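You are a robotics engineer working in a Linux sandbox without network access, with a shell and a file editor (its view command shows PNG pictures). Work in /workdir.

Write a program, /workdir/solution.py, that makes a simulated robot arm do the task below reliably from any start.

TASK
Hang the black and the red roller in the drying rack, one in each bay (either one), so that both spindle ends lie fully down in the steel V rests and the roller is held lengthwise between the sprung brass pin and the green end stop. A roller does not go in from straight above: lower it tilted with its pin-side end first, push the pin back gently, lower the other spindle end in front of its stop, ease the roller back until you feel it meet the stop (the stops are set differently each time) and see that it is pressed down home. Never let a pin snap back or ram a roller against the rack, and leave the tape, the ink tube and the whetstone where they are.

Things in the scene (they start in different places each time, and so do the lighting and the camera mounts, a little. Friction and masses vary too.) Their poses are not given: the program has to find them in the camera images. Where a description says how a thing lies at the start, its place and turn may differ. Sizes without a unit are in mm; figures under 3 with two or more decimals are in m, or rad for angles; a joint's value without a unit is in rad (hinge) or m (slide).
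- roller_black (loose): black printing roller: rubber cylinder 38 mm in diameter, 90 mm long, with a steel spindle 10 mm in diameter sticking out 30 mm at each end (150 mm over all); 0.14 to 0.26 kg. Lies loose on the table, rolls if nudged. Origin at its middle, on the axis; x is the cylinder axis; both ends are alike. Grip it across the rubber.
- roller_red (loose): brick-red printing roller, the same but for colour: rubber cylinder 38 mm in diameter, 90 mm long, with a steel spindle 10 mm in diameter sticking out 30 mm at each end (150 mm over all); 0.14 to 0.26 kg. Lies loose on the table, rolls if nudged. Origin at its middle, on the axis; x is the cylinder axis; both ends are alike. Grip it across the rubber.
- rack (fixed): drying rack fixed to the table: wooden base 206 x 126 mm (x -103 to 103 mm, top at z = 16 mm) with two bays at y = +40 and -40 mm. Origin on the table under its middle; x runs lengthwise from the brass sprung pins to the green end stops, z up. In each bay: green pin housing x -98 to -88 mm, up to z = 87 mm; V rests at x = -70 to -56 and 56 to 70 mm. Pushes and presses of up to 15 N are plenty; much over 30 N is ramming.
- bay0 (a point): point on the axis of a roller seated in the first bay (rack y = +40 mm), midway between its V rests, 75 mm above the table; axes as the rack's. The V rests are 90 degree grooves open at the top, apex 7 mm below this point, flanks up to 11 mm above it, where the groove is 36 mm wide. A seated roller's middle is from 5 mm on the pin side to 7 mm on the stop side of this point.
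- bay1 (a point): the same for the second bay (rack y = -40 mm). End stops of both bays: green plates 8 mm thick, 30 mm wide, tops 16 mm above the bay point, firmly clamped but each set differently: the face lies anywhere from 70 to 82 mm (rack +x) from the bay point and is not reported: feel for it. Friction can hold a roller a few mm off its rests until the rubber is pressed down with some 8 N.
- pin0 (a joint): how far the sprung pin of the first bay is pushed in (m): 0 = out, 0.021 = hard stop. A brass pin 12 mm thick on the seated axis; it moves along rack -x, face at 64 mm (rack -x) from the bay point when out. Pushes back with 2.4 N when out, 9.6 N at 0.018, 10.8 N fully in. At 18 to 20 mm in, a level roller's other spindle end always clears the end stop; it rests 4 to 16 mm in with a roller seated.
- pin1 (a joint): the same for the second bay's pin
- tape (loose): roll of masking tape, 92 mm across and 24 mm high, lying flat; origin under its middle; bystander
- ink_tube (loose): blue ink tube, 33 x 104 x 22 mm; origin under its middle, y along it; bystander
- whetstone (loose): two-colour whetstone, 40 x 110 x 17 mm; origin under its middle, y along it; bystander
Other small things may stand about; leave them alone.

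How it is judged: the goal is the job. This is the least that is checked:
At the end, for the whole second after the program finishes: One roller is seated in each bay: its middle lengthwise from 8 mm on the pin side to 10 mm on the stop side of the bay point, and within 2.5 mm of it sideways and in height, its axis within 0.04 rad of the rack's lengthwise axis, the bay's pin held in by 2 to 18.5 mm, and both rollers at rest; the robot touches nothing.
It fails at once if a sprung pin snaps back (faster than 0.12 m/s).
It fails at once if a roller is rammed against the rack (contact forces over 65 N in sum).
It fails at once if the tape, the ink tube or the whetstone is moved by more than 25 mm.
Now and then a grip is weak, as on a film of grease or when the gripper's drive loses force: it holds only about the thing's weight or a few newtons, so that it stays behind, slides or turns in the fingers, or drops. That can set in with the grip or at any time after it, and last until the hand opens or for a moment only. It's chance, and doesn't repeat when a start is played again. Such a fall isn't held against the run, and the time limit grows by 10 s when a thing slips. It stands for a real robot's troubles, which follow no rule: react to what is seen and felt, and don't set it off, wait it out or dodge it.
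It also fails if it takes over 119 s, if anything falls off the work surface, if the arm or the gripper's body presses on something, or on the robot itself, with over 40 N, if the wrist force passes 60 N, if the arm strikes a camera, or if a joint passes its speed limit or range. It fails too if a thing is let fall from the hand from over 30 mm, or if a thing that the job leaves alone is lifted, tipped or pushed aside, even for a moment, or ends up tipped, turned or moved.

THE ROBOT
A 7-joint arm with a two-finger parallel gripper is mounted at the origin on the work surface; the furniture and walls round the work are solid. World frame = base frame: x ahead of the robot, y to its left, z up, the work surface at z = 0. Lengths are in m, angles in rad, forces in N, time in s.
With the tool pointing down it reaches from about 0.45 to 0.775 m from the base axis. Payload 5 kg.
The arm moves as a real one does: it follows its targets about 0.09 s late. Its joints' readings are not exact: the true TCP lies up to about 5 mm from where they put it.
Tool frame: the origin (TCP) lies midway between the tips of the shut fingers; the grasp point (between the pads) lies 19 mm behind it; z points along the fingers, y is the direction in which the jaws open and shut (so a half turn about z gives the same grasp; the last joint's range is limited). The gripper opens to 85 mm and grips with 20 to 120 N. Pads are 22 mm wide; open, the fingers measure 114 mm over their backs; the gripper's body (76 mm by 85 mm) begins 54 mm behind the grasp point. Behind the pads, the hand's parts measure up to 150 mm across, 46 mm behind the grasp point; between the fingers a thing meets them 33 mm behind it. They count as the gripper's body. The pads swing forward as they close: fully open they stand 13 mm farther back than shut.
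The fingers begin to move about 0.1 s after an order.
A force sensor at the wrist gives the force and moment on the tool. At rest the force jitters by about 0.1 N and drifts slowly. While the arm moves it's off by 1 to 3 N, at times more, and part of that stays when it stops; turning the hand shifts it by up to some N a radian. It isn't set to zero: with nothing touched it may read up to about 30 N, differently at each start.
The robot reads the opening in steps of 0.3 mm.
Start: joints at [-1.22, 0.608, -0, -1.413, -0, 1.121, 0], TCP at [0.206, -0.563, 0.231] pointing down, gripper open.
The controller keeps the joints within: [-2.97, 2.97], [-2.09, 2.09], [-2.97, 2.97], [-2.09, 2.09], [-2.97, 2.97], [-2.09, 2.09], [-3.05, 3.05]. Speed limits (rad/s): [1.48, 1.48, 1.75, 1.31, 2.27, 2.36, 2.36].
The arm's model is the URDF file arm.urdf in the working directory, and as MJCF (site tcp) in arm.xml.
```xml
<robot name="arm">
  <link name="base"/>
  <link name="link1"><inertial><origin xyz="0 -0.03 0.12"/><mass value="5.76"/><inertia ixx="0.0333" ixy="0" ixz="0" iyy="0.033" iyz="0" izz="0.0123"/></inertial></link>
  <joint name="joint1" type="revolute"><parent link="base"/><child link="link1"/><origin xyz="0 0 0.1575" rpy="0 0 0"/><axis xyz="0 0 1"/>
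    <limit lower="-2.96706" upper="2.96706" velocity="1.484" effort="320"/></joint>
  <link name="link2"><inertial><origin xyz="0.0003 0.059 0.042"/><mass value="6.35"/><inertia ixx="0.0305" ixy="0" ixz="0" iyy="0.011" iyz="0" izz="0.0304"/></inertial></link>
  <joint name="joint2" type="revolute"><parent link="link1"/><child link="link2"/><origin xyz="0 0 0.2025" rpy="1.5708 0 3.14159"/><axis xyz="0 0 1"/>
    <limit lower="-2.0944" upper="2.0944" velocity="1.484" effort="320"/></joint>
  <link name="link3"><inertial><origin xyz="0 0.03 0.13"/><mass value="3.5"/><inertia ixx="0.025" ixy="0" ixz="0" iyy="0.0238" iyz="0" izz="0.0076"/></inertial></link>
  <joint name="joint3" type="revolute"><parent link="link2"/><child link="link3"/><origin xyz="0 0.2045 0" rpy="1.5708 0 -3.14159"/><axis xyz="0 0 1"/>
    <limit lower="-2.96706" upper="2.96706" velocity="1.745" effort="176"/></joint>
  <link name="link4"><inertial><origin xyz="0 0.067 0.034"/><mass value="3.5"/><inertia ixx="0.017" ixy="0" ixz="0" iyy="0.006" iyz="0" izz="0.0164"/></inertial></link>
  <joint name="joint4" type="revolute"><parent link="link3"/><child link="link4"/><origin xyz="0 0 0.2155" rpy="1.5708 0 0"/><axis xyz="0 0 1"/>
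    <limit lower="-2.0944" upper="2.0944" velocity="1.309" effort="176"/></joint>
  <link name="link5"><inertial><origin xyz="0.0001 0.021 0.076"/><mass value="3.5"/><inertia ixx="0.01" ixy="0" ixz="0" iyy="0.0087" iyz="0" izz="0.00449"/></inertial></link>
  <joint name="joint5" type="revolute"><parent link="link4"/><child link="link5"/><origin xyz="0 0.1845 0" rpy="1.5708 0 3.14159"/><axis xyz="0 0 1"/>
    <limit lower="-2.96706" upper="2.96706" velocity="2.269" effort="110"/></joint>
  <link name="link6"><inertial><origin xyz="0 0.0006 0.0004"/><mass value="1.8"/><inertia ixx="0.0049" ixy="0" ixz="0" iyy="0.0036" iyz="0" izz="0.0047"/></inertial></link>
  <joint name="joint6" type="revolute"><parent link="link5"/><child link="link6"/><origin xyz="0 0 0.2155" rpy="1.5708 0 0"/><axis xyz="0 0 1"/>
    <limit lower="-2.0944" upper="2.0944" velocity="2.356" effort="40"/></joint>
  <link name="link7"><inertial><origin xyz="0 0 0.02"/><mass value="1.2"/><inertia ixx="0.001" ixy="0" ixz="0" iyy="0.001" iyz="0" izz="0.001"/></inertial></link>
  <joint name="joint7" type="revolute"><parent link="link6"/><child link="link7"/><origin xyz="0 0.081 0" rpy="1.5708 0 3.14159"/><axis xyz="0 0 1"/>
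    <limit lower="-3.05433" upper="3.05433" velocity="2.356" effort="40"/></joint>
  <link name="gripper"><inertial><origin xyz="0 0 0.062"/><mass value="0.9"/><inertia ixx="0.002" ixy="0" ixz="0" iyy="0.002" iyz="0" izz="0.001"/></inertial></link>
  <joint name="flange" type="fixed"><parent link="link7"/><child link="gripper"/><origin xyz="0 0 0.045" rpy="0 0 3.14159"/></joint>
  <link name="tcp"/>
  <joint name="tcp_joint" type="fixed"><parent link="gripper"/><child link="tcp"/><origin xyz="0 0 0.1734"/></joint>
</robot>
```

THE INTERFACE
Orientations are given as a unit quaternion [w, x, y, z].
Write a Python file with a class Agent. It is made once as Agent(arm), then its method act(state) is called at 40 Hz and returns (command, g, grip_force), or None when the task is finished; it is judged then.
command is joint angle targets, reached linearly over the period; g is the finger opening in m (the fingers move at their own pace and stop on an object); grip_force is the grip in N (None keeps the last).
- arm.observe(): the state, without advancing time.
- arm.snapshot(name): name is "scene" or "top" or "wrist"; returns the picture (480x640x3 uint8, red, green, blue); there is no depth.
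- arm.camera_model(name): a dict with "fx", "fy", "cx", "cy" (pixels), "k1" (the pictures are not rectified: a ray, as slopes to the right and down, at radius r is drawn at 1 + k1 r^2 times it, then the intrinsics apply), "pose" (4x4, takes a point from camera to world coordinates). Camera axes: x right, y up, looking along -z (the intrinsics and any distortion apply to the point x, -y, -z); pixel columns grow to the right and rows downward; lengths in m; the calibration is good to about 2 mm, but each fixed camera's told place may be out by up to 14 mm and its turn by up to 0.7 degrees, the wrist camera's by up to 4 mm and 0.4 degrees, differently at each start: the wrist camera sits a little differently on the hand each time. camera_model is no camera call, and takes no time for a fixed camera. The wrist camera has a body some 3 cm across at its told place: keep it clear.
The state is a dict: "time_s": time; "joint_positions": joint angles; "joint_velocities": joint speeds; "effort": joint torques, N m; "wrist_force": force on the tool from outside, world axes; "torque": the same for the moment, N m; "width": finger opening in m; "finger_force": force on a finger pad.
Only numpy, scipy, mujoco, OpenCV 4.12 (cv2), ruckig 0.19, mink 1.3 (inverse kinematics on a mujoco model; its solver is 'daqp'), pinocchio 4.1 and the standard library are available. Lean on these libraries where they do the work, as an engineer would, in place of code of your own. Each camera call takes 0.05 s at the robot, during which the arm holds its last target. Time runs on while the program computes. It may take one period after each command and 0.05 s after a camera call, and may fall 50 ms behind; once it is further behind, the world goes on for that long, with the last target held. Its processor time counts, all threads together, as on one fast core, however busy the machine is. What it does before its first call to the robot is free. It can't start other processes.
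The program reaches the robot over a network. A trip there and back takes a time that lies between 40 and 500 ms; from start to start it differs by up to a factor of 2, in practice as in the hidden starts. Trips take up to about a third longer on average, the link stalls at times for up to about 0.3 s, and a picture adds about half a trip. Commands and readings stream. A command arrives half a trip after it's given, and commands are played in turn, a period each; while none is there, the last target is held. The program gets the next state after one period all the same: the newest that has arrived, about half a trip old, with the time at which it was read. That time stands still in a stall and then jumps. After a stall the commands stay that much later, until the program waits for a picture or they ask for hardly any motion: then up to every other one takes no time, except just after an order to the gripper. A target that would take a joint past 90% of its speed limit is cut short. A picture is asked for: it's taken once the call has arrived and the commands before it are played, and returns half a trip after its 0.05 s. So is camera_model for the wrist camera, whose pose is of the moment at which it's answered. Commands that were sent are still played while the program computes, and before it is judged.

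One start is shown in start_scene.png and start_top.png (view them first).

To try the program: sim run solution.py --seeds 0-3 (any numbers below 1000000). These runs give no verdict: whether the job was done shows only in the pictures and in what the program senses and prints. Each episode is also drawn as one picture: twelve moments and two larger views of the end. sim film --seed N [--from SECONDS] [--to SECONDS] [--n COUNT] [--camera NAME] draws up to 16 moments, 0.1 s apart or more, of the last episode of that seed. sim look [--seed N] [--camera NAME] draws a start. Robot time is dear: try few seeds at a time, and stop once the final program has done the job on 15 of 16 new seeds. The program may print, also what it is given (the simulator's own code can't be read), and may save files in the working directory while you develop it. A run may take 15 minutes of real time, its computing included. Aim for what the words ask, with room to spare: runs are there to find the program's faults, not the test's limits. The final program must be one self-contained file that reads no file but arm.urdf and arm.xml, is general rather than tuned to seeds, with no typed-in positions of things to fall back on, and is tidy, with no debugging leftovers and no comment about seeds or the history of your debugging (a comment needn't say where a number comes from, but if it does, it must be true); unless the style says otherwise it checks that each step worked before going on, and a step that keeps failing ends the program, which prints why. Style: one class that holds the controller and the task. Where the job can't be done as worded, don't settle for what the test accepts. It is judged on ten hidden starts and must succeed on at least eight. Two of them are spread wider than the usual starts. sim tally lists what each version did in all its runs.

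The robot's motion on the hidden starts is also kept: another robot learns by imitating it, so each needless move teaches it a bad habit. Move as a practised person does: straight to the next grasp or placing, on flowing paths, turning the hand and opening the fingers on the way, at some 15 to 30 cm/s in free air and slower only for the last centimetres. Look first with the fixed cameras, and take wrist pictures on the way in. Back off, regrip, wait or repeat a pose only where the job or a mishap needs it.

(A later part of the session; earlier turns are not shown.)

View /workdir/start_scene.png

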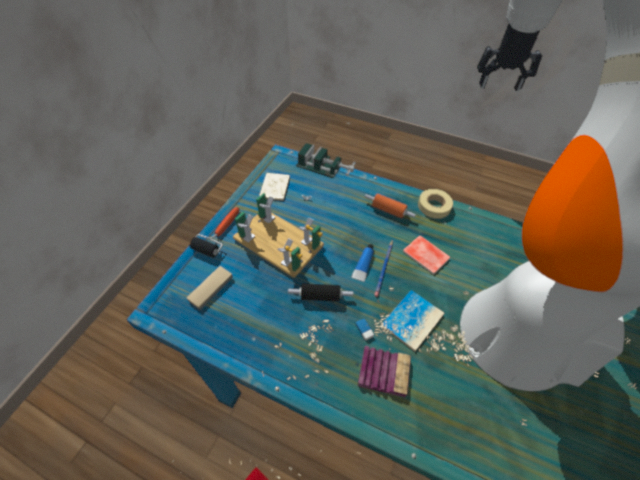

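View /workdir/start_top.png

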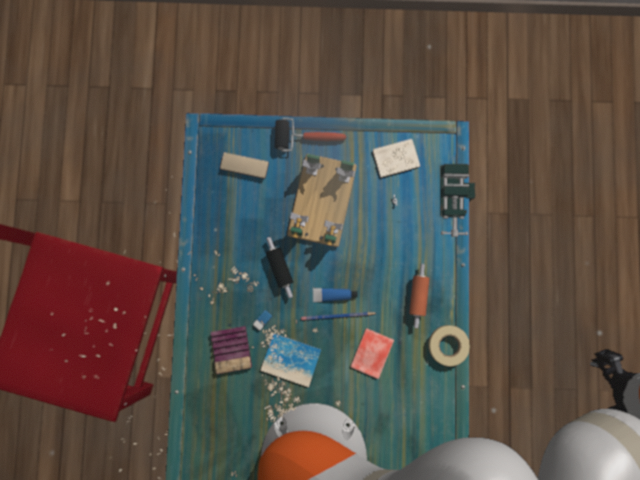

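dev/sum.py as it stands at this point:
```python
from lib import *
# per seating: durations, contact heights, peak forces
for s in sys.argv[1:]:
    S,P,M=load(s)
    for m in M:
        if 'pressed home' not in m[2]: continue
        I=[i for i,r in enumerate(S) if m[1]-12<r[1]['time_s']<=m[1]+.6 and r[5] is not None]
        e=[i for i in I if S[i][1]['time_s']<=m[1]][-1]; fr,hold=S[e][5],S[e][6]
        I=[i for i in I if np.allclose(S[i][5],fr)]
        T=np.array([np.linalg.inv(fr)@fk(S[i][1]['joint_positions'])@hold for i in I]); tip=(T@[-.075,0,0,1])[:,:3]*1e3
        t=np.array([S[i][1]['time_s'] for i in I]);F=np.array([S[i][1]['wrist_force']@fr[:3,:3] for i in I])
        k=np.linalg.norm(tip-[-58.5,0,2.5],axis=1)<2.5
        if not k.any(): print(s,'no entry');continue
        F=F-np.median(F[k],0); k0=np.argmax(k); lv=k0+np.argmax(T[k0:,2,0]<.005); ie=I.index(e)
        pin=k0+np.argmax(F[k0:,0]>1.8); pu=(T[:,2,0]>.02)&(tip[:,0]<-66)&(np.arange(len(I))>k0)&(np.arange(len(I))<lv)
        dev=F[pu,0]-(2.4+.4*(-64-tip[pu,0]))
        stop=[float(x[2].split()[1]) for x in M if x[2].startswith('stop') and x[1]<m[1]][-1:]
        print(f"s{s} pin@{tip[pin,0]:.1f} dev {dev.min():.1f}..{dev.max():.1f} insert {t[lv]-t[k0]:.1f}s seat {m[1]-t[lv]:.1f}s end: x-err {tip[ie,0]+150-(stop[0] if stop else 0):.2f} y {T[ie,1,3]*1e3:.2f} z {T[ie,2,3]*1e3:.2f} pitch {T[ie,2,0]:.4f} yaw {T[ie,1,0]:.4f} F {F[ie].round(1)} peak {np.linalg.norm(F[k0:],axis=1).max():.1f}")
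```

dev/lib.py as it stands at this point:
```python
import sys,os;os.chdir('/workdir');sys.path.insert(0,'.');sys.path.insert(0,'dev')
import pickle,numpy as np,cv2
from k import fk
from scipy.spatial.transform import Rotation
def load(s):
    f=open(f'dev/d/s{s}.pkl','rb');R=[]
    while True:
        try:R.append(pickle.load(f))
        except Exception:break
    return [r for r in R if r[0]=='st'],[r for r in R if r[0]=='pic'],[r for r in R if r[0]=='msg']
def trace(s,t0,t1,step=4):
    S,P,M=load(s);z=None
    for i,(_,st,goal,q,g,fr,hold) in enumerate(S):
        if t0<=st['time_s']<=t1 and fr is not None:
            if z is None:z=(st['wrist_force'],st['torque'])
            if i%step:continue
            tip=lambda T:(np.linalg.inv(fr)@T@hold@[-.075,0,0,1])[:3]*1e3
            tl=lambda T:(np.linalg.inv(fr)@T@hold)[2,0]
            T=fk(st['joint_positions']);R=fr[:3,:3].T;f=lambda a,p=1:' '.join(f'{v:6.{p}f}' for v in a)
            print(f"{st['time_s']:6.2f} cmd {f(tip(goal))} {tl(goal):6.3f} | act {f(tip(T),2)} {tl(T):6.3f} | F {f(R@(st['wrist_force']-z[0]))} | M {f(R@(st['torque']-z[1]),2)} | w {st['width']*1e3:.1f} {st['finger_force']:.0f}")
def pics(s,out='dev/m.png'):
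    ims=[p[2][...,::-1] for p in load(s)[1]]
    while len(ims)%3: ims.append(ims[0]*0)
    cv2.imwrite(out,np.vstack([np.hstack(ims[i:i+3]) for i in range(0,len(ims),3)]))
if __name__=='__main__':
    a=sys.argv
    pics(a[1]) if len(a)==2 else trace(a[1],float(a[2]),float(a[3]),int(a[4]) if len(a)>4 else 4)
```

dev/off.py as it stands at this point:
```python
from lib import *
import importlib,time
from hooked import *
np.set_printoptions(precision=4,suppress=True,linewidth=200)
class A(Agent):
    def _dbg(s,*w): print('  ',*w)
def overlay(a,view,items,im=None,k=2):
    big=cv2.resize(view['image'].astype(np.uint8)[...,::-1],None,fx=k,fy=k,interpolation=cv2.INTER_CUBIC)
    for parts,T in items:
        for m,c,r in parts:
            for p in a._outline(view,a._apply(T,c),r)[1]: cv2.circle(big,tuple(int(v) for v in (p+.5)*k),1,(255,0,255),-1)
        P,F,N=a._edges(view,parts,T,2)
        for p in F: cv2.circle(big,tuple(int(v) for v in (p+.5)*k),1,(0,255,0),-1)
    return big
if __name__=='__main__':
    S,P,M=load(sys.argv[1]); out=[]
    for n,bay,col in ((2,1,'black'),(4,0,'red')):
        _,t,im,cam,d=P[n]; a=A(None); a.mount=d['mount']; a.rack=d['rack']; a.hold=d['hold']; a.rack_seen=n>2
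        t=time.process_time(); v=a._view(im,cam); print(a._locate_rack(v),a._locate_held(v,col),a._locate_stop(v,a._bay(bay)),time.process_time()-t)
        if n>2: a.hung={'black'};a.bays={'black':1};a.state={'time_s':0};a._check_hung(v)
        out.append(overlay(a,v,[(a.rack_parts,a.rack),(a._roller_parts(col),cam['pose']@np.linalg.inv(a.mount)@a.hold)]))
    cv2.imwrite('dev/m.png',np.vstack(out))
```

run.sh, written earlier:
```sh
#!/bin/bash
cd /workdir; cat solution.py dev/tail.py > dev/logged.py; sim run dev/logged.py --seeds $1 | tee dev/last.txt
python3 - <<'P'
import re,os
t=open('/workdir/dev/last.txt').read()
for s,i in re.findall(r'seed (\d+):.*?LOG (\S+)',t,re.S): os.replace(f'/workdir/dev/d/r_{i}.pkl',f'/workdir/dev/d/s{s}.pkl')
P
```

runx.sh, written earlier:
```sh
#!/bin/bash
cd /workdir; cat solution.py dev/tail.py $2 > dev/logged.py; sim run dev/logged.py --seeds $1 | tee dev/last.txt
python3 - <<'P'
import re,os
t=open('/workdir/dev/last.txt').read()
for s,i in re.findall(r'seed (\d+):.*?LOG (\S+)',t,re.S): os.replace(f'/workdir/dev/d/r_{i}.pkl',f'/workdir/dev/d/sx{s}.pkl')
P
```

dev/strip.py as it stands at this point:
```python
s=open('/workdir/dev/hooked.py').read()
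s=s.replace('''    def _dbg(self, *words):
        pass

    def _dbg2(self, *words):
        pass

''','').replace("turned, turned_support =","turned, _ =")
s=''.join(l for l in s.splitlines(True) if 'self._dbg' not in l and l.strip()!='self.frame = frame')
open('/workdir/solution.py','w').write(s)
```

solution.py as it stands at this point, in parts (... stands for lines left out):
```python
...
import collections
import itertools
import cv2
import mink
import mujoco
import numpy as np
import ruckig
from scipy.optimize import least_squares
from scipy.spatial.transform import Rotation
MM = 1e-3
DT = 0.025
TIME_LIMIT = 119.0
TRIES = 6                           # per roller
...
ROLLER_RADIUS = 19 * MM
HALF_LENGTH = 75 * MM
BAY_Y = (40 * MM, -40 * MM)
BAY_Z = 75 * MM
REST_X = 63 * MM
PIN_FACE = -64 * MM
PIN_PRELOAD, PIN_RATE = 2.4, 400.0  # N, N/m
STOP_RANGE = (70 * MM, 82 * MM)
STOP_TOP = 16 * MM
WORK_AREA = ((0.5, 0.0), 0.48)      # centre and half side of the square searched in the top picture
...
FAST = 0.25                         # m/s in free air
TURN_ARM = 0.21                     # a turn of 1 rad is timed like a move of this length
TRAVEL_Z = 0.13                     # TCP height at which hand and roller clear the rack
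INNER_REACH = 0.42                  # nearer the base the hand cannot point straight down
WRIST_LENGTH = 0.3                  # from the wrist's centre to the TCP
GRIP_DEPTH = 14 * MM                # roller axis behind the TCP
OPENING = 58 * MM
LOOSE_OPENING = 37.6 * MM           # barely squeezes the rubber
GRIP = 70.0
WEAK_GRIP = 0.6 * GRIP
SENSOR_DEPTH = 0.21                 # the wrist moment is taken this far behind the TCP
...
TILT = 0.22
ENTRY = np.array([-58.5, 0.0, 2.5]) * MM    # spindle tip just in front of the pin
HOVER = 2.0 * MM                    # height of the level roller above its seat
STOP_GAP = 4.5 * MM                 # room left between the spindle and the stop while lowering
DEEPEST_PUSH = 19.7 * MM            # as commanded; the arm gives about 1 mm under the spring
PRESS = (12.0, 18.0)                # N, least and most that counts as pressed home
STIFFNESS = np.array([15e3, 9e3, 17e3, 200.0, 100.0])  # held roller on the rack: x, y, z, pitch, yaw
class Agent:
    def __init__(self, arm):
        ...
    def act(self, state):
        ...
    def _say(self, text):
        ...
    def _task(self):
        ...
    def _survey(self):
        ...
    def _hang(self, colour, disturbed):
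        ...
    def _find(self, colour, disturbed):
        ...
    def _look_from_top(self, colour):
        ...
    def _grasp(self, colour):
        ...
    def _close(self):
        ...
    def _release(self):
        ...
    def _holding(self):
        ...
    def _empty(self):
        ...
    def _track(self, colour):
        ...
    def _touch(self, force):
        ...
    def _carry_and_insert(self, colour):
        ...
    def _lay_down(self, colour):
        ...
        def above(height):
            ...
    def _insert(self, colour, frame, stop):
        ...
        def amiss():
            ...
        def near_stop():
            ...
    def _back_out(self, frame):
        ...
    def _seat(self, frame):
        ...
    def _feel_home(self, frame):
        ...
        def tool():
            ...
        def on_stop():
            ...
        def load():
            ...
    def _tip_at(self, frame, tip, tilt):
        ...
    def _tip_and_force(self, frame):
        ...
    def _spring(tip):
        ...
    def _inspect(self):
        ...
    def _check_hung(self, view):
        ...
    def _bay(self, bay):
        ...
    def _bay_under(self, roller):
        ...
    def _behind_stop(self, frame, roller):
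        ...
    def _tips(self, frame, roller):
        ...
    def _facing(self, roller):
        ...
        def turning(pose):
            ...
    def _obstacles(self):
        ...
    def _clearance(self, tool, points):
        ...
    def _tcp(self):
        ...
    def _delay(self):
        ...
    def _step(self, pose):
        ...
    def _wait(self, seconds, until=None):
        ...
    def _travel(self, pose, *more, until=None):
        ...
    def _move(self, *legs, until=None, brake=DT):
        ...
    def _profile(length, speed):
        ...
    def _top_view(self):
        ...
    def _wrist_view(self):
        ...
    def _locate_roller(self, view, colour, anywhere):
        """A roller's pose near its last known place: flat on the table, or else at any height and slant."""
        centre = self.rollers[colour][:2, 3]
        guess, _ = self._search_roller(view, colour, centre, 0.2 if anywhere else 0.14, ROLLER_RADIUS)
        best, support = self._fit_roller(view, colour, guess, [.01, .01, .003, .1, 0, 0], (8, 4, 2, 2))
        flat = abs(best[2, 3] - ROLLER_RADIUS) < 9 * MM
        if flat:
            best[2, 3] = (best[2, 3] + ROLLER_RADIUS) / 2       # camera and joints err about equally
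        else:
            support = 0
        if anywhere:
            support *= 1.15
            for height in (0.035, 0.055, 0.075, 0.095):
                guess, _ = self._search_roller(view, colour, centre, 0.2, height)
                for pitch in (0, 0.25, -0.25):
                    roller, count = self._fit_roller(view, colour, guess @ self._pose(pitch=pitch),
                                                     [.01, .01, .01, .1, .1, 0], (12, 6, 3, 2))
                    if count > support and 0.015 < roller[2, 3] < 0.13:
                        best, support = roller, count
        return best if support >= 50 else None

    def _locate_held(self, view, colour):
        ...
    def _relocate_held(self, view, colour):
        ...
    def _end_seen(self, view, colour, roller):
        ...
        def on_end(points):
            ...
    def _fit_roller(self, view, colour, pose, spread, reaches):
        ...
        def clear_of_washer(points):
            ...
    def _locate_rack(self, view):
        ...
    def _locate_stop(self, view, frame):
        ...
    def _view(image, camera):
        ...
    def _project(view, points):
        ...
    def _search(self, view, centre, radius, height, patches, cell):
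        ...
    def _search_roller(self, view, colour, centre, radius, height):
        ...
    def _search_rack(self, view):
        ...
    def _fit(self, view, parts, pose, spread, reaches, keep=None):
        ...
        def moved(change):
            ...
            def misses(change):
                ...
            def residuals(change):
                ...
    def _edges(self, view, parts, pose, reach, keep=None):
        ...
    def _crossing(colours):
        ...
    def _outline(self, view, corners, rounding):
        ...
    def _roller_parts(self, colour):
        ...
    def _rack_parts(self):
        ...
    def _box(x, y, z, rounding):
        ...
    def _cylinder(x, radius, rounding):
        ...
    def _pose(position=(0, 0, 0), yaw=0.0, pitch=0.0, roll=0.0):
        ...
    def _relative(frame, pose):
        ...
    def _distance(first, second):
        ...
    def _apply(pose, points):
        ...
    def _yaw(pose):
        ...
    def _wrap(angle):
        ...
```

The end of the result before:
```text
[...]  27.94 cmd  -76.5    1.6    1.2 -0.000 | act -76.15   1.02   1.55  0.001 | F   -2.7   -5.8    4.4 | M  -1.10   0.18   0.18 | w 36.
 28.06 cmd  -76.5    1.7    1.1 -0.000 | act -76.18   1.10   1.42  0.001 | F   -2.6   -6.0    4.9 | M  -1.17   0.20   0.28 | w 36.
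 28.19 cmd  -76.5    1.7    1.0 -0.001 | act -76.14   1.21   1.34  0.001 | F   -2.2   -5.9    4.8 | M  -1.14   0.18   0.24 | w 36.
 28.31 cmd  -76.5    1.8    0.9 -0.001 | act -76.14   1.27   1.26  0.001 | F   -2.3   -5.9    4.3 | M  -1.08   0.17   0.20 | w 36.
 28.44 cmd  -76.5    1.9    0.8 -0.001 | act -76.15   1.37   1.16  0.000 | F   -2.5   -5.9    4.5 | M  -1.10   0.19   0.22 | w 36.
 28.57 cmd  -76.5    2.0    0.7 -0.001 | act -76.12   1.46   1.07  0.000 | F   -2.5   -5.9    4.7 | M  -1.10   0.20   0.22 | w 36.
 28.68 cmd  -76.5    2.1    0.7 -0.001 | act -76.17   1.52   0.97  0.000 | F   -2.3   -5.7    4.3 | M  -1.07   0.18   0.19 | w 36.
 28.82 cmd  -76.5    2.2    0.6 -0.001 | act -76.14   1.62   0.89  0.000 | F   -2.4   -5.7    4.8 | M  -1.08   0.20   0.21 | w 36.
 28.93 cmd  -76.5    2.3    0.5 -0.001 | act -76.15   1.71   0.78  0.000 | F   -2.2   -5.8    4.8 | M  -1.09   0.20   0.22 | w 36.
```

```bash
cd /workdir && python3 - <<'P'
s=open('dev/hooked.py').read()
def rep(a,b):
    global s
    assert s.count(a)==1,(s.count(a),a)
    s=s.replace(a,b)
rep("wanted = [4.5, needed + 4, now[2], 0, 0] if flank == 1 else [4.5, 2.0, needed + 4, 0, 0]\n                offset += ((wanted - now) / STIFFNESS - (offset - unread[0])) / 8",
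"push = PRESS[1] + 3\n                wanted = [4.5, push, now[2], 0, 0] if flank == 1 else [4.5, 2.0, push, 0, 0]\n                offset += ((wanted - now) / STIFFNESS - (offset - unread[0])) / 6")
open('dev/hooked.py','w').write(s)
P
dev/run.sh 410-411 | cut -c1-150 | sed 's/(forces smoothed.*limit)//' | grep -v -e LOG -e printed -e "grasp 0.01 -1.0" -e drawn -e "s: roller" -e "s: rack" -e "s: stop" -e "s: held"; python3 dev/sum.py 410 411
```

```text
seed 410: ran (31.23 s, 0.51 s of it while the program computed)
  peaks : {'wrist_N': 19.49, 'joint_speed': 0.49}
     11.0 s: surplus 0.7199 1.1338
     13.2 s: flank 1 [ 5.9708 11.6202  2.4072  0.0258  0.0289] [ 0.208   3.6893  0.     -0.059   0.7694] 1.0 7.1068
     14.6 s: flank 2 [ 5.2995  5.2066 12.7705  0.0051 -0.0148] [ 0.0664  2.4096  2.3976 -0.4095  0.3444] 1.0 7.5094
     14.6 s: the red roller is pressed home in bay 1
     24.3 s: surplus 0.4694 0.8082
     26.6 s: flank 1 [ 5.4646 11.9571  2.0358  0.019  -0.1622] [-0.2439  4.7408  0.     -1.4666  0.3256] 1.0 6.7932
     28.1 s: flank 2 [ 5.2915  3.8872 11.0627 -0.0181  0.1143] [-0.364   3.502   3.4118 -1.9011 -0.2658] 1.0 6.8692
     28.1 s: the black roller is pressed home in bay 0
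     29.8 s: check black [ 5.7777  0.2795 -0.6421] [ 0.0083 -0.0325] 87 -0.6934 0.098
     29.8 s: check red [ 3.6788 -0.1051  0.8299] [-0.0015 -0.0119] 74 0.8171 -0.1792
     29.8 s: both rollers are seated
seed 411: ran (54.07 s, 0.97 s of it while the program computed)
  peaks : {'wrist_N': 17.76, 'joint_speed': 0.46}
     12.6 s: surplus 0.8938 1.9421
     15.8 s: flank 1 [ 5.6462 12.7665  1.3778  0.0328  0.1678] [ 1.0569  3.6579  0.     -0.0407  1.387 ] 1.0 9.086
     17.5 s: flank 2 [ 5.2059  4.0142 13.7794  0.0694  0.0183] [ 0.9526  2.2106  2.7723 -0.594  -0.4361] 1.0 9.6608
     17.5 s: the black roller is pressed home in bay 1
     23.6 s: the red roller did not stay put in the fingers
     28.7 s: anywhere [0.4578 0.2617 0.0201] [0.7222 0.6916 0.    ] 89.7
     32.7 s: the red roller did not stay put in the fingers
     37.8 s: anywhere [0.4583 0.2622 0.0202] [0.7215 0.6924 0.    ] 95.45
     46.6 s: surplus 0.4875 1.7815
     49.4 s: flank 1 [ 5.2455 11.7963  1.1958 -0.0845  0.1131] [-0.0303  4.4328  0.      0.7214  4.3481] 1.0 8.2642
     51.0 s: flank 2 [ 5.5254  2.6161 13.3728  0.1282 -0.0697] [-0.1797  3.4283  3.0101  0.1053  1.9127] 1.0 9.8179
     51.0 s: the red roller is pressed home in bay 0
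     52.6 s: check black [-1.3018 -0.153   0.3837] [-0.0013 -0.0138] 85 0.3695 -0.1847
     52.6 s: check red [-3.8675  0.1596 -0.5591] [ 0.0093 -0.0276] 88 -0.5814 0.0008
     52.6 s: both rollers are seated
2 run
s410 pin@-63.6 dev -1.3..1.0 insert 2.6s seat 3.8s end: x-err -0.01 y 0.71 z 0.13 pitch 0.0010 yaw 0.0005 F [-0.7  5.9 15.5] peak 22.3
s410 pin@-63.9 dev -1.1..1.0 insert 2.4s seat 4.1s end: x-err -0.54 y 0.84 z -1.33 pitch 0.0024 yaw 0.0003 F [-0.6  4.7 11.2] peak 20.1
s411 pin@-63.9 dev -0.6..1.4 insert 2.8s seat 5.2s end: x-err 1.09 y 0.36 z 0.08 pitch 0.0016 yaw 0.0001 F [ 1.7  7.  13.4] peak 19.7
s411 pin@-64.0 dev -1.1..0.6 insert 2.8s seat 4.6s end: x-err 0.12 y 1.09 z -0.92 pitch 0.0012 yaw 0.0022 F [ 2.9  7.2 11.4] peak 16.2
```

```bash
cd /workdir && grep -A30 "seed 411: ran" dev/last.txt | grep -e held -e stay | cut -c1-170; python3 - <<'P'
import sys;sys.path.insert(0,'dev')
from lib import *
S,P,M=load(411)
t=np.array([r[1]['time_s'] for r in S]);f=np.array([r[1]['finger_force'] for r in S]);w=np.array([r[1]['width'] for r in S])
for a,b in((21,24),(29.8,33)): k=(t>a)&(t<b); print(f[k][::5].round(),(w[k][::5]*1e3).round(1))
P
```

```text
      8.0 s: held [ 0.0308  0.3412 -0.8488] [ 0.0032 -0.0026] 86 free [ 0.0568  0.2584 -0.6796] [ 0.0075 -0.0207] 87
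     23.6 s: the red roller did not stay put in the fingers
     32.7 s: the red roller did not stay put in the fingers
     41.9 s: held [ 1.633   0.1114 -1.846 ] [-0.0001 -0.0015] 110 free [ 1.639   0.1012 -1.8267] [ 0.0005 -0.0044] 110
[ 0.  0.  0.  0.  0.  0. 68. 71. 42. 39. 39. 39. 39. 39. 39. 39. 39. 39. 39. 39. 39. 39.] [58.1 58.1 58.1 58.1 57.5 41.1 36.  36.  36.7 36.7 36.7 36.7 36.7 36.7 36.7 36.7 36.7 36.7 36.7 36.7 36.7 36.7]
[ 0.  0.  0.  0.  0.  0.  0. 68. 68. 69. 70. 70. 70. 70. 70. 70. 39. 35. 35. 35. 35. 35. 35.] [58.1 58.1 58.1 58.1 58.1 58.1 51.  36.  36.  36.  36.  36.  36.  36.  36.  36.  36.7 36.7 36.7 36.7 36.7 36.7 36.7]
```

```bash
cd /workdir && python3 dev/strip.py; awk 'length>120{print FNR": "length}' solution.py; grep -n -i "seed\|dbg\|debug" solution.py; sed -n 19,64p solution.py; sed -n '/def _seat/,/def _tip_at/p' solution.py; for n in $(grep -oE "^[A-Z_]+" solution.py | sort -u) $(grep -oE "def _[a-z_]+" solution.py | cut -c5-); do [ $(grep -c "\b$n\b" solution.py) -lt 2 ] && echo unused $n; done; sim run solution.py --seeds 500-505 | tee dev/f1.txt | sed 's/(forces smoothed.*limit)//' | grep -v -e printed -e drawn
```

```text
from scipy.spatial.transform import Rotation

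MM = 1e-3
DT = 0.025
TIME_LIMIT = 119.0
TRIES = 6                           # per roller

# Rollers and rack; x and z of the bay's parts are measured from the bay point.
ROLLER_RADIUS = 19 * MM
HALF_LENGTH = 75 * MM
BAY_Y = (40 * MM, -40 * MM)
BAY_Z = 75 * MM
REST_X = 63 * MM
PIN_FACE = -64 * MM
PIN_PRELOAD, PIN_RATE = 2.4, 400.0  # N, N/m
STOP_RANGE = (70 * MM, 82 * MM)
STOP_TOP = 16 * MM
WORK_AREA = ((0.5, 0.0), 0.48)      # centre and half side of the square searched in the top picture

# Hand and motion.
FAST = 0.25                         # m/s in free air
TURN_ARM = 0.21                     # a turn of 1 rad is timed like a move of this length
TRAVEL_Z = 0.13                     # TCP height at which hand and roller clear the rack
INNER_REACH = 0.42                  # nearer the base the hand cannot point straight down
WRIST_LENGTH = 0.3                  # from the wrist's centre to the TCP
GRIP_DEPTH = 14 * MM                # roller axis behind the TCP
OPENING = 58 * MM
LOOSE_OPENING = 37.6 * MM           # barely squeezes the rubber
GRIP = 70.0
WEAK_GRIP = 0.6 * GRIP
SENSOR_DEPTH = 0.21                 # the wrist moment is taken this far behind the TCP

# Hanging a roller.
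LOOK_Y = (60 * MM, -72 * MM)        # roller outside its bay for the picture; the camera sits right of the fingers
TILT = 0.22
ENTRY = np.array([-58.5, 0.0, 3.0]) * MM    # spindle tip just in front of the pin
HOVER = 3.0 * MM                    # the level roller's height above its seat, more than the camera's error
STOP_GAP = 4.5 * MM                 # room left between the spindle and the stop while lowering
DEEPEST_PUSH = 19.7 * MM            # as commanded; the arm gives about 1 mm under the spring
PRESS = (11.0, 17.0)                # N, least and most that counts as pressed on a flank
# Directions toward the stop and toward the flanks of a V rest; the hand's stiffness along them, in pitch and in yaw.
TOWARD = np.array([[1, 0, 0], [0, 0.5 ** 0.5, -0.5 ** 0.5], [0, -0.5 ** 0.5, -0.5 ** 0.5]])
STIFFNESS = np.array([15e3, 13e3, 13e3, 250.0, 125.0])


class Agent:
    def _seat(self, frame):
        """Feel for the stop and press the roller home; if the fingers slide, grip afresh and repeat."""
        start = self.goal
        if (yield from self._feel_home(frame)):
            return True
        self._say("the roller gives way in the fingers, gripping afresh")
        yield from self._release()
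        yield from self._move((start, 0.03, 0))
        yield from self._wait(self._delay() * DT)
        return (yield from self._close()) and (yield from self._feel_home(frame))

    def _feel_home(self, frame):
        """Ease the level roller back until it meets the stop, then press it to the bottom of the V rests.

        Pressed straight down, a spindle may stick partway up a flank. So the roller meets one flank
        square on and then slides down it to the other, yielding in pitch and yaw for both ends to bear.
        All speeds are scaled to the delay of the readings, which bounds the overshoot of the forces.
        """
        start = self._relative(frame, self.goal @ self.hold)
        offset = np.zeros(5)                        # toward the stop and toward either flank, pitch, yaw
        recent = collections.deque(maxlen=3)        # latest loads
        unread = collections.deque(maxlen=self._delay())    # offsets that the readings do not show yet

        def roller():
            middle = start[:3, 3] + offset[:3] @ TOWARD
            return self._pose(middle, offset[4], offset[3]) @ self._pose(-start[:3, 3]) @ start

        def step():
            """Send the present offset, and hold it while the link stalls."""
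            read_at = self.state["time_s"]
            while self.state["time_s"] == read_at:
                yield from self._step(frame @ roller() @ np.linalg.inv(self.hold))
            unread.append(offset.copy())

        def on_stop():
            """The share of the pin's push that no longer reaches the hand."""
            tip, force = self._tip_and_force(frame)
            return self._spring(tip) - force[0]

        while len(recent) < recent.maxlen or min(recent) < 4.0:
            if roller()[0, 3] + HALF_LENGTH > STOP_RANGE[1] + 4 * MM:
                return False
            offset[0] += min(6.0 + offset[0] * 2e3, 15.0) / STIFFNESS[0] / unread.maxlen
            yield from step()
            recent.append(on_stop())

        force0, torque0 = self.state["wrist_force"], self.state["torque"]
        lever = self.goal[:3, :3] @ ([0, 0, -SENSOR_DEPTH] - self.hold[:3, 3]) @ frame[:3, :3]

        def load():
            """What resists each offset; the moments are taken about the roller's middle."""
            moment = (self.state["torque"] - self.free_torque) @ frame[:3, :3]
            sideways = moment[0] / lever[2]
            added = (self.state["torque"] - torque0) @ frame[:3, :3] + np.cross(
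                lever, (self.state["wrist_force"] - force0) @ frame[:3, :3])
            force = TOWARD @ [-on_stop(), sideways, self._tip_and_force(frame)[1][2]]
            return -np.array([*force, added[1], moment[2] + lever[0] * sideways])

        recent.clear()
        for flank in (1, 2):
            way = []                                # (travel, load) toward this flank so far
            slack = 1.0                             # widens the tolerance if the ends are slow to even out
            while True:
                yield from step()
                recent.append(load())
                now = np.mean(recent, axis=0)
                travel = TOWARD[flank] @ self._relative(frame, self._tcp() @ self.hold)[:3, 3]
                way.append((travel, now[flank]))
                # Once the roller slides, friction resists evenly; only a flank adds more.
                unstuck = way[0][0] + 0.4 * MM
                sliding = next((force for at, force in reversed(way) if unstuck < at < travel - 0.35 * MM), np.inf)
                needed = np.clip(sliding + 3.5, *PRESS)
                if now[flank] > needed and now[0] > 2.5 and now[1] > 0.5:
                    if np.hypot(*now[3:]) / REST_X < 0.3 * needed * slack:
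                        break
                    slack += 0.4 * DT
                push = PRESS[1] + 3
                wanted = [4.5, push, now[2], 0, 0] if flank == 1 else [4.5, 2.0, push, 0, 0]
                offset += ((wanted - now) / STIFFNESS - (offset - unread[0])) / 6
                too_far = roller()[2, 3] < min(start[2, 3], 0) - 3.5 * MM or abs(offset[3:]).max() > 0.06
                if too_far or len(way) > 8 / DT or self.state["finger_force"] < WEAK_GRIP:
                    return False
        return True

    def _tip_at(self, frame, tip, tilt):
unused P
unused __init__
seed 500: ran (42.11 s, 1.06 s of it while the program computed)
  peaks : {'wrist_N': 18.91, 'joint_speed': 0.43}
     14.7 s: the red roller is pressed home in bay 1
     17.5 s: the black roller is not where it was expected
     39.1 s: the black roller is pressed home in bay 0
     40.6 s: both rollers are seated
seed 501: ran (39.08 s, 0.56 s of it while the program computed)
  peaks : {'wrist_N': 21.73, 'joint_speed': 0.45}
     18.7 s: the black roller is pressed home in bay 1
     35.7 s: the red roller is pressed home in bay 0
     37.6 s: both rollers are seated
seed 502: ran (39.6 s, 0.71 s of it while the program computed)
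  peaks : {'wrist_N': 20.68, 'joint_speed': 0.45}
      6.4 s: the black roller did not stay put in the fingers
     21.6 s: the black roller is pressed home in bay 1
     36.5 s: the red roller is pressed home in bay 0
     38.1 s: both rollers are seated
seed 503: ran (40.57 s, 0.74 s of it while the program computed)
  peaks : {'wrist_N': 19.36, 'joint_speed': 0.45}
     17.5 s: the red roller is pressed home in bay 1
     22.6 s: the black roller did not stay put in the fingers
     37.4 s: the black roller is pressed home in bay 0
     39.0 s: both rollers are seated
seed 504: ran (33.14 s, 0.52 s of it while the program computed)
  peaks : {'wrist_N': 21.65, 'joint_speed': 0.44}
     14.5 s: the red roller is pressed home in bay 1
     30.1 s: the black roller is pressed home in bay 0
     31.7 s: both rollers are seated
seed 505: ran (48.85 s, 0.74 s of it while the program computed)
  peaks : {'wrist_N': 19.79, 'joint_speed': 0.46}
     17.0 s: the black roller is pressed home in bay 1
     24.1 s: the red roller did not stay put in the fingers
     45.7 s: the red roller is pressed home in bay 0
     47.4 s: both rollers are seated
6 run
```

```bash
cd /workdir && sim film --seed 500 --from 16.5 --to 28 --n 12 --camera wrist; cat > dev/x6.py <<'P'

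_B2=Agent
class Agent(_B2):
    def _hang(s,c,disturbed):
        yield from s._find('black',False)
        raise RuntimeError('dev stop')
P
dev/runx.sh 500 dev/x6.py | cut -c1-150; python3 - <<'P'
import sys;sys.path.insert(0,'/workdir/dev')
from off import *
P=load('x500')[1];a=A(None);v=a._view(P[-1][2],P[-1][3]);m=(np.dstack([v['black'],v['steel'],v['hazy black']*.5])*255).astype(np.uint8)
cv2.imwrite('dev/m.png',np.hstack([P[0][2][...,::-1],P[-1][2][...,::-1],m]))
P
```

View /workdir/dev/m.png

```text
picture: /workdir/pics/part_5_500.png
seed 500: ran (6.31 s, 0.15 s of it while the program computed)
  peaks (forces smoothed over 0.04 s; joint_speed as a share of its limit): {'wrist_N': 1.81, 'joint_speed': 0.38}
  printed:
    LOG 223436238_7017
      4.9 s: roller black [0.4851 0.2412 0.016 ] 104 [0.496 0.244 0.019]
      4.9 s: giving up: dev stop
seed 500 drawn, picture: /workdir/pics/film_88_500.png
1 run
```

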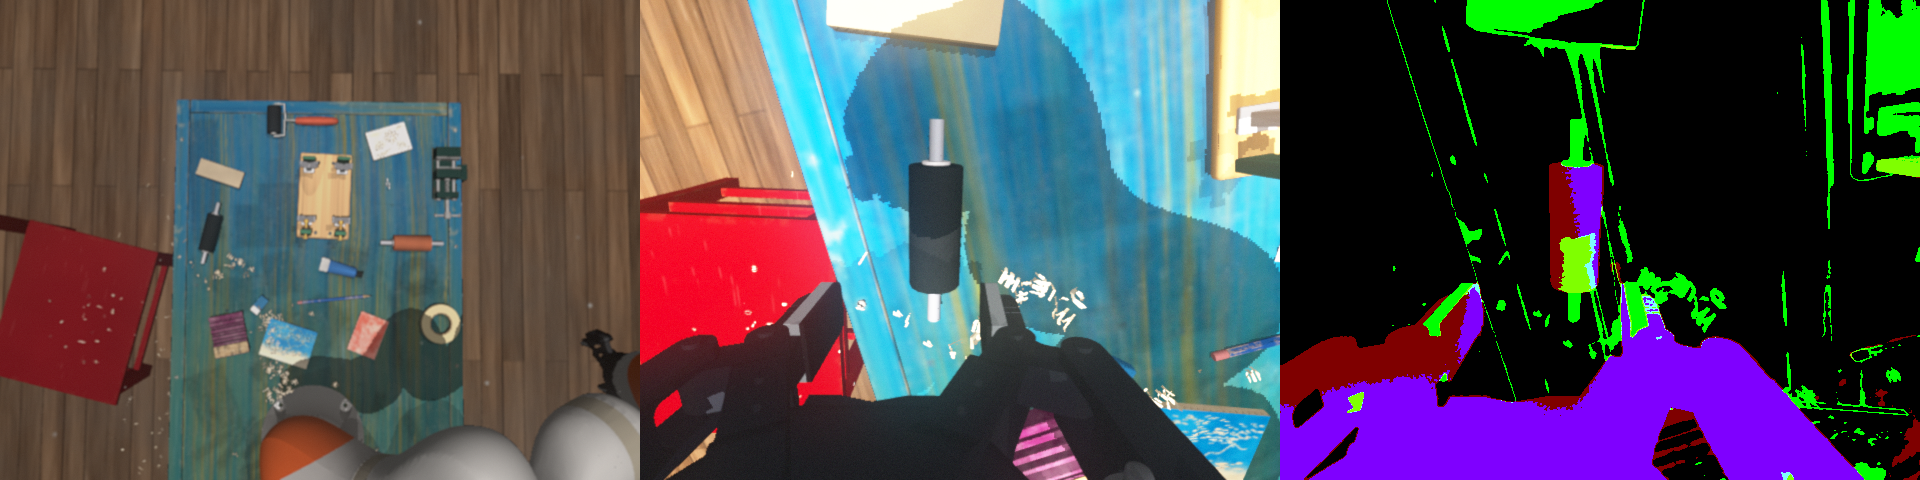

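```bash
cd /workdir && cp dev/hooked.py dev/old_sol.py && python3 - <<'P'
s=open('dev/hooked.py').read()
def rep(a,b):
    global s
    assert s.count(a)==1,(s.count(a),a)
    s=s.replace(a,b)
rep('''        centre = self.rollers[colour][:2, 3]
        guess, _ = self._search_roller(view, colour, centre, 0.2 if anywhere else 0.14, ROLLER_RADIUS)
        best, support = self._fit_roller(view, colour, guess, [.01, .01, .003, .1, 0, 0], (8, 4, 2, 2))
''','''        def guesses(height):
            centre, radius = self.rollers[colour][:2, 3], 0.2 if anywhere else 0.14
            return [self._search_roller(view, mask, centre, radius, height)[0] for mask in (colour, f"hazy {colour}")]

        best, support = max((self._fit_roller(view, colour, guess, [.01, .01, .003, .1, 0, 0], (6, 6, 3, 2))
                             for guess in guesses(ROLLER_RADIUS)), key=lambda fit: fit[1])
''')
rep('''                guess, _ = self._search_roller(view, colour, centre, 0.2, height)
                for pitch in (0, 0.25, -0.25):
''','''                for guess, pitch in itertools.product(guesses(height), (0, 0.25, -0.25)):
''')
open('dev/hooked.py','w').write(s)
P
cat > dev/reg2.py <<'P'
from off import *
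import old_sol,hooked,glob
def mk(mod):
    class A(mod.Agent):
        def _dbg(s,*w): s.out.append(w)
    return A(None)
AG=[mk(old_sol),mk(hooked)]
def bloom(im,gain):
    L=(im.astype(np.float32)/255)**2.2*gain
    return (np.clip(L+.5*cv2.GaussianBlur(np.clip(L-.8,0,1),(0,0),35),0,1)**(1/2.2)*255).astype(np.uint8)
R={}
for f in sorted(glob.glob('dev/d/s*.pkl')):
    s=f[7:-4]
    try:S,P,M=load(s)
    except: continue
    for _,t,im,cam,d in P[1:]:
        ms=[m[2] for m in M if abs(m[1]-t)<1e-6]
        if not ms or not ms[0].startswith('roller') or not d.get('rollers'): continue
        c=ms[0].split()[1]; anyw=any('anywhere' in m for m in ms); base=None
        for gain in ((1,) if anyw else (1,1.8)):
            for i,a in enumerate(AG):
                a.out=[];a.rollers=d['rollers'];v=a._view(im if gain==1 else bloom(im,gain),cam);t0=time.process_time();T=a._locate_roller(v,c,anyw);dt=time.process_time()-t0
                if base is None: base=T
                e=0 if T is None or base is None else abs(T[:3,3]-base[:3,3]).max()*1e3
                R.setdefault((c,anyw,gain,i),[]).append((T is None,e,dt))
                if i and (e>2.5 or T is None): print(s,round(t,1),c,anyw,gain,e,T is None)
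for k,v in sorted(R.items()): v=np.array(v,float);print(k,len(v),'fail',v[:,0].sum(),'err',np.percentile(v[:,1],[50,95,100]).round(2),'t',v[:,2].mean().round(2))
P
python3 dev/reg2.py
```

```text
28 3.5 black False 1.8 6.1259544572366265 False
x30 33.5 red False 1 0 True
x30 33.5 red False 1.8 0 True
x31 25.3 red False 1.8 15.197171359968065 False
('black', False, 1, 0) 48 fail 0.0 err [0. 0. 0.] t 0.04
('black', False, 1, 1) 48 fail 0.0 err [0.   0.02 0.06] t 0.08
('black', False, 1.8, 0) 48 fail 11.0 err [0.06 0.51 4.4 ] t 0.04
('black', False, 1.8, 1) 48 fail 0.0 err [0.1  0.73 6.13] t 0.08
('black', True, 1, 0) 18 fail 0.0 err [0. 0. 0.] t 0.27
('black', True, 1, 1) 18 fail 0.0 err [0.01 0.03 0.04] t 0.54
('red', False, 1, 0) 48 fail 1.0 err [0. 0. 0.] t 0.04
('red', False, 1, 1) 48 fail 1.0 err [0.   0.02 0.06] t 0.08
('red', False, 1.8, 0) 48 fail 1.0 err [ 0.11  0.23 15.23] t 0.04
('red', False, 1.8, 1) 48 fail 1.0 err [ 0.1   0.22 15.2 ] t 0.08
('red', True, 1, 0) 12 fail 0.0 err [0. 0. 0.] t 0.26
('red', True, 1, 1) 12 fail 0.0 err [0.   0.07 0.11] t 0.5
```

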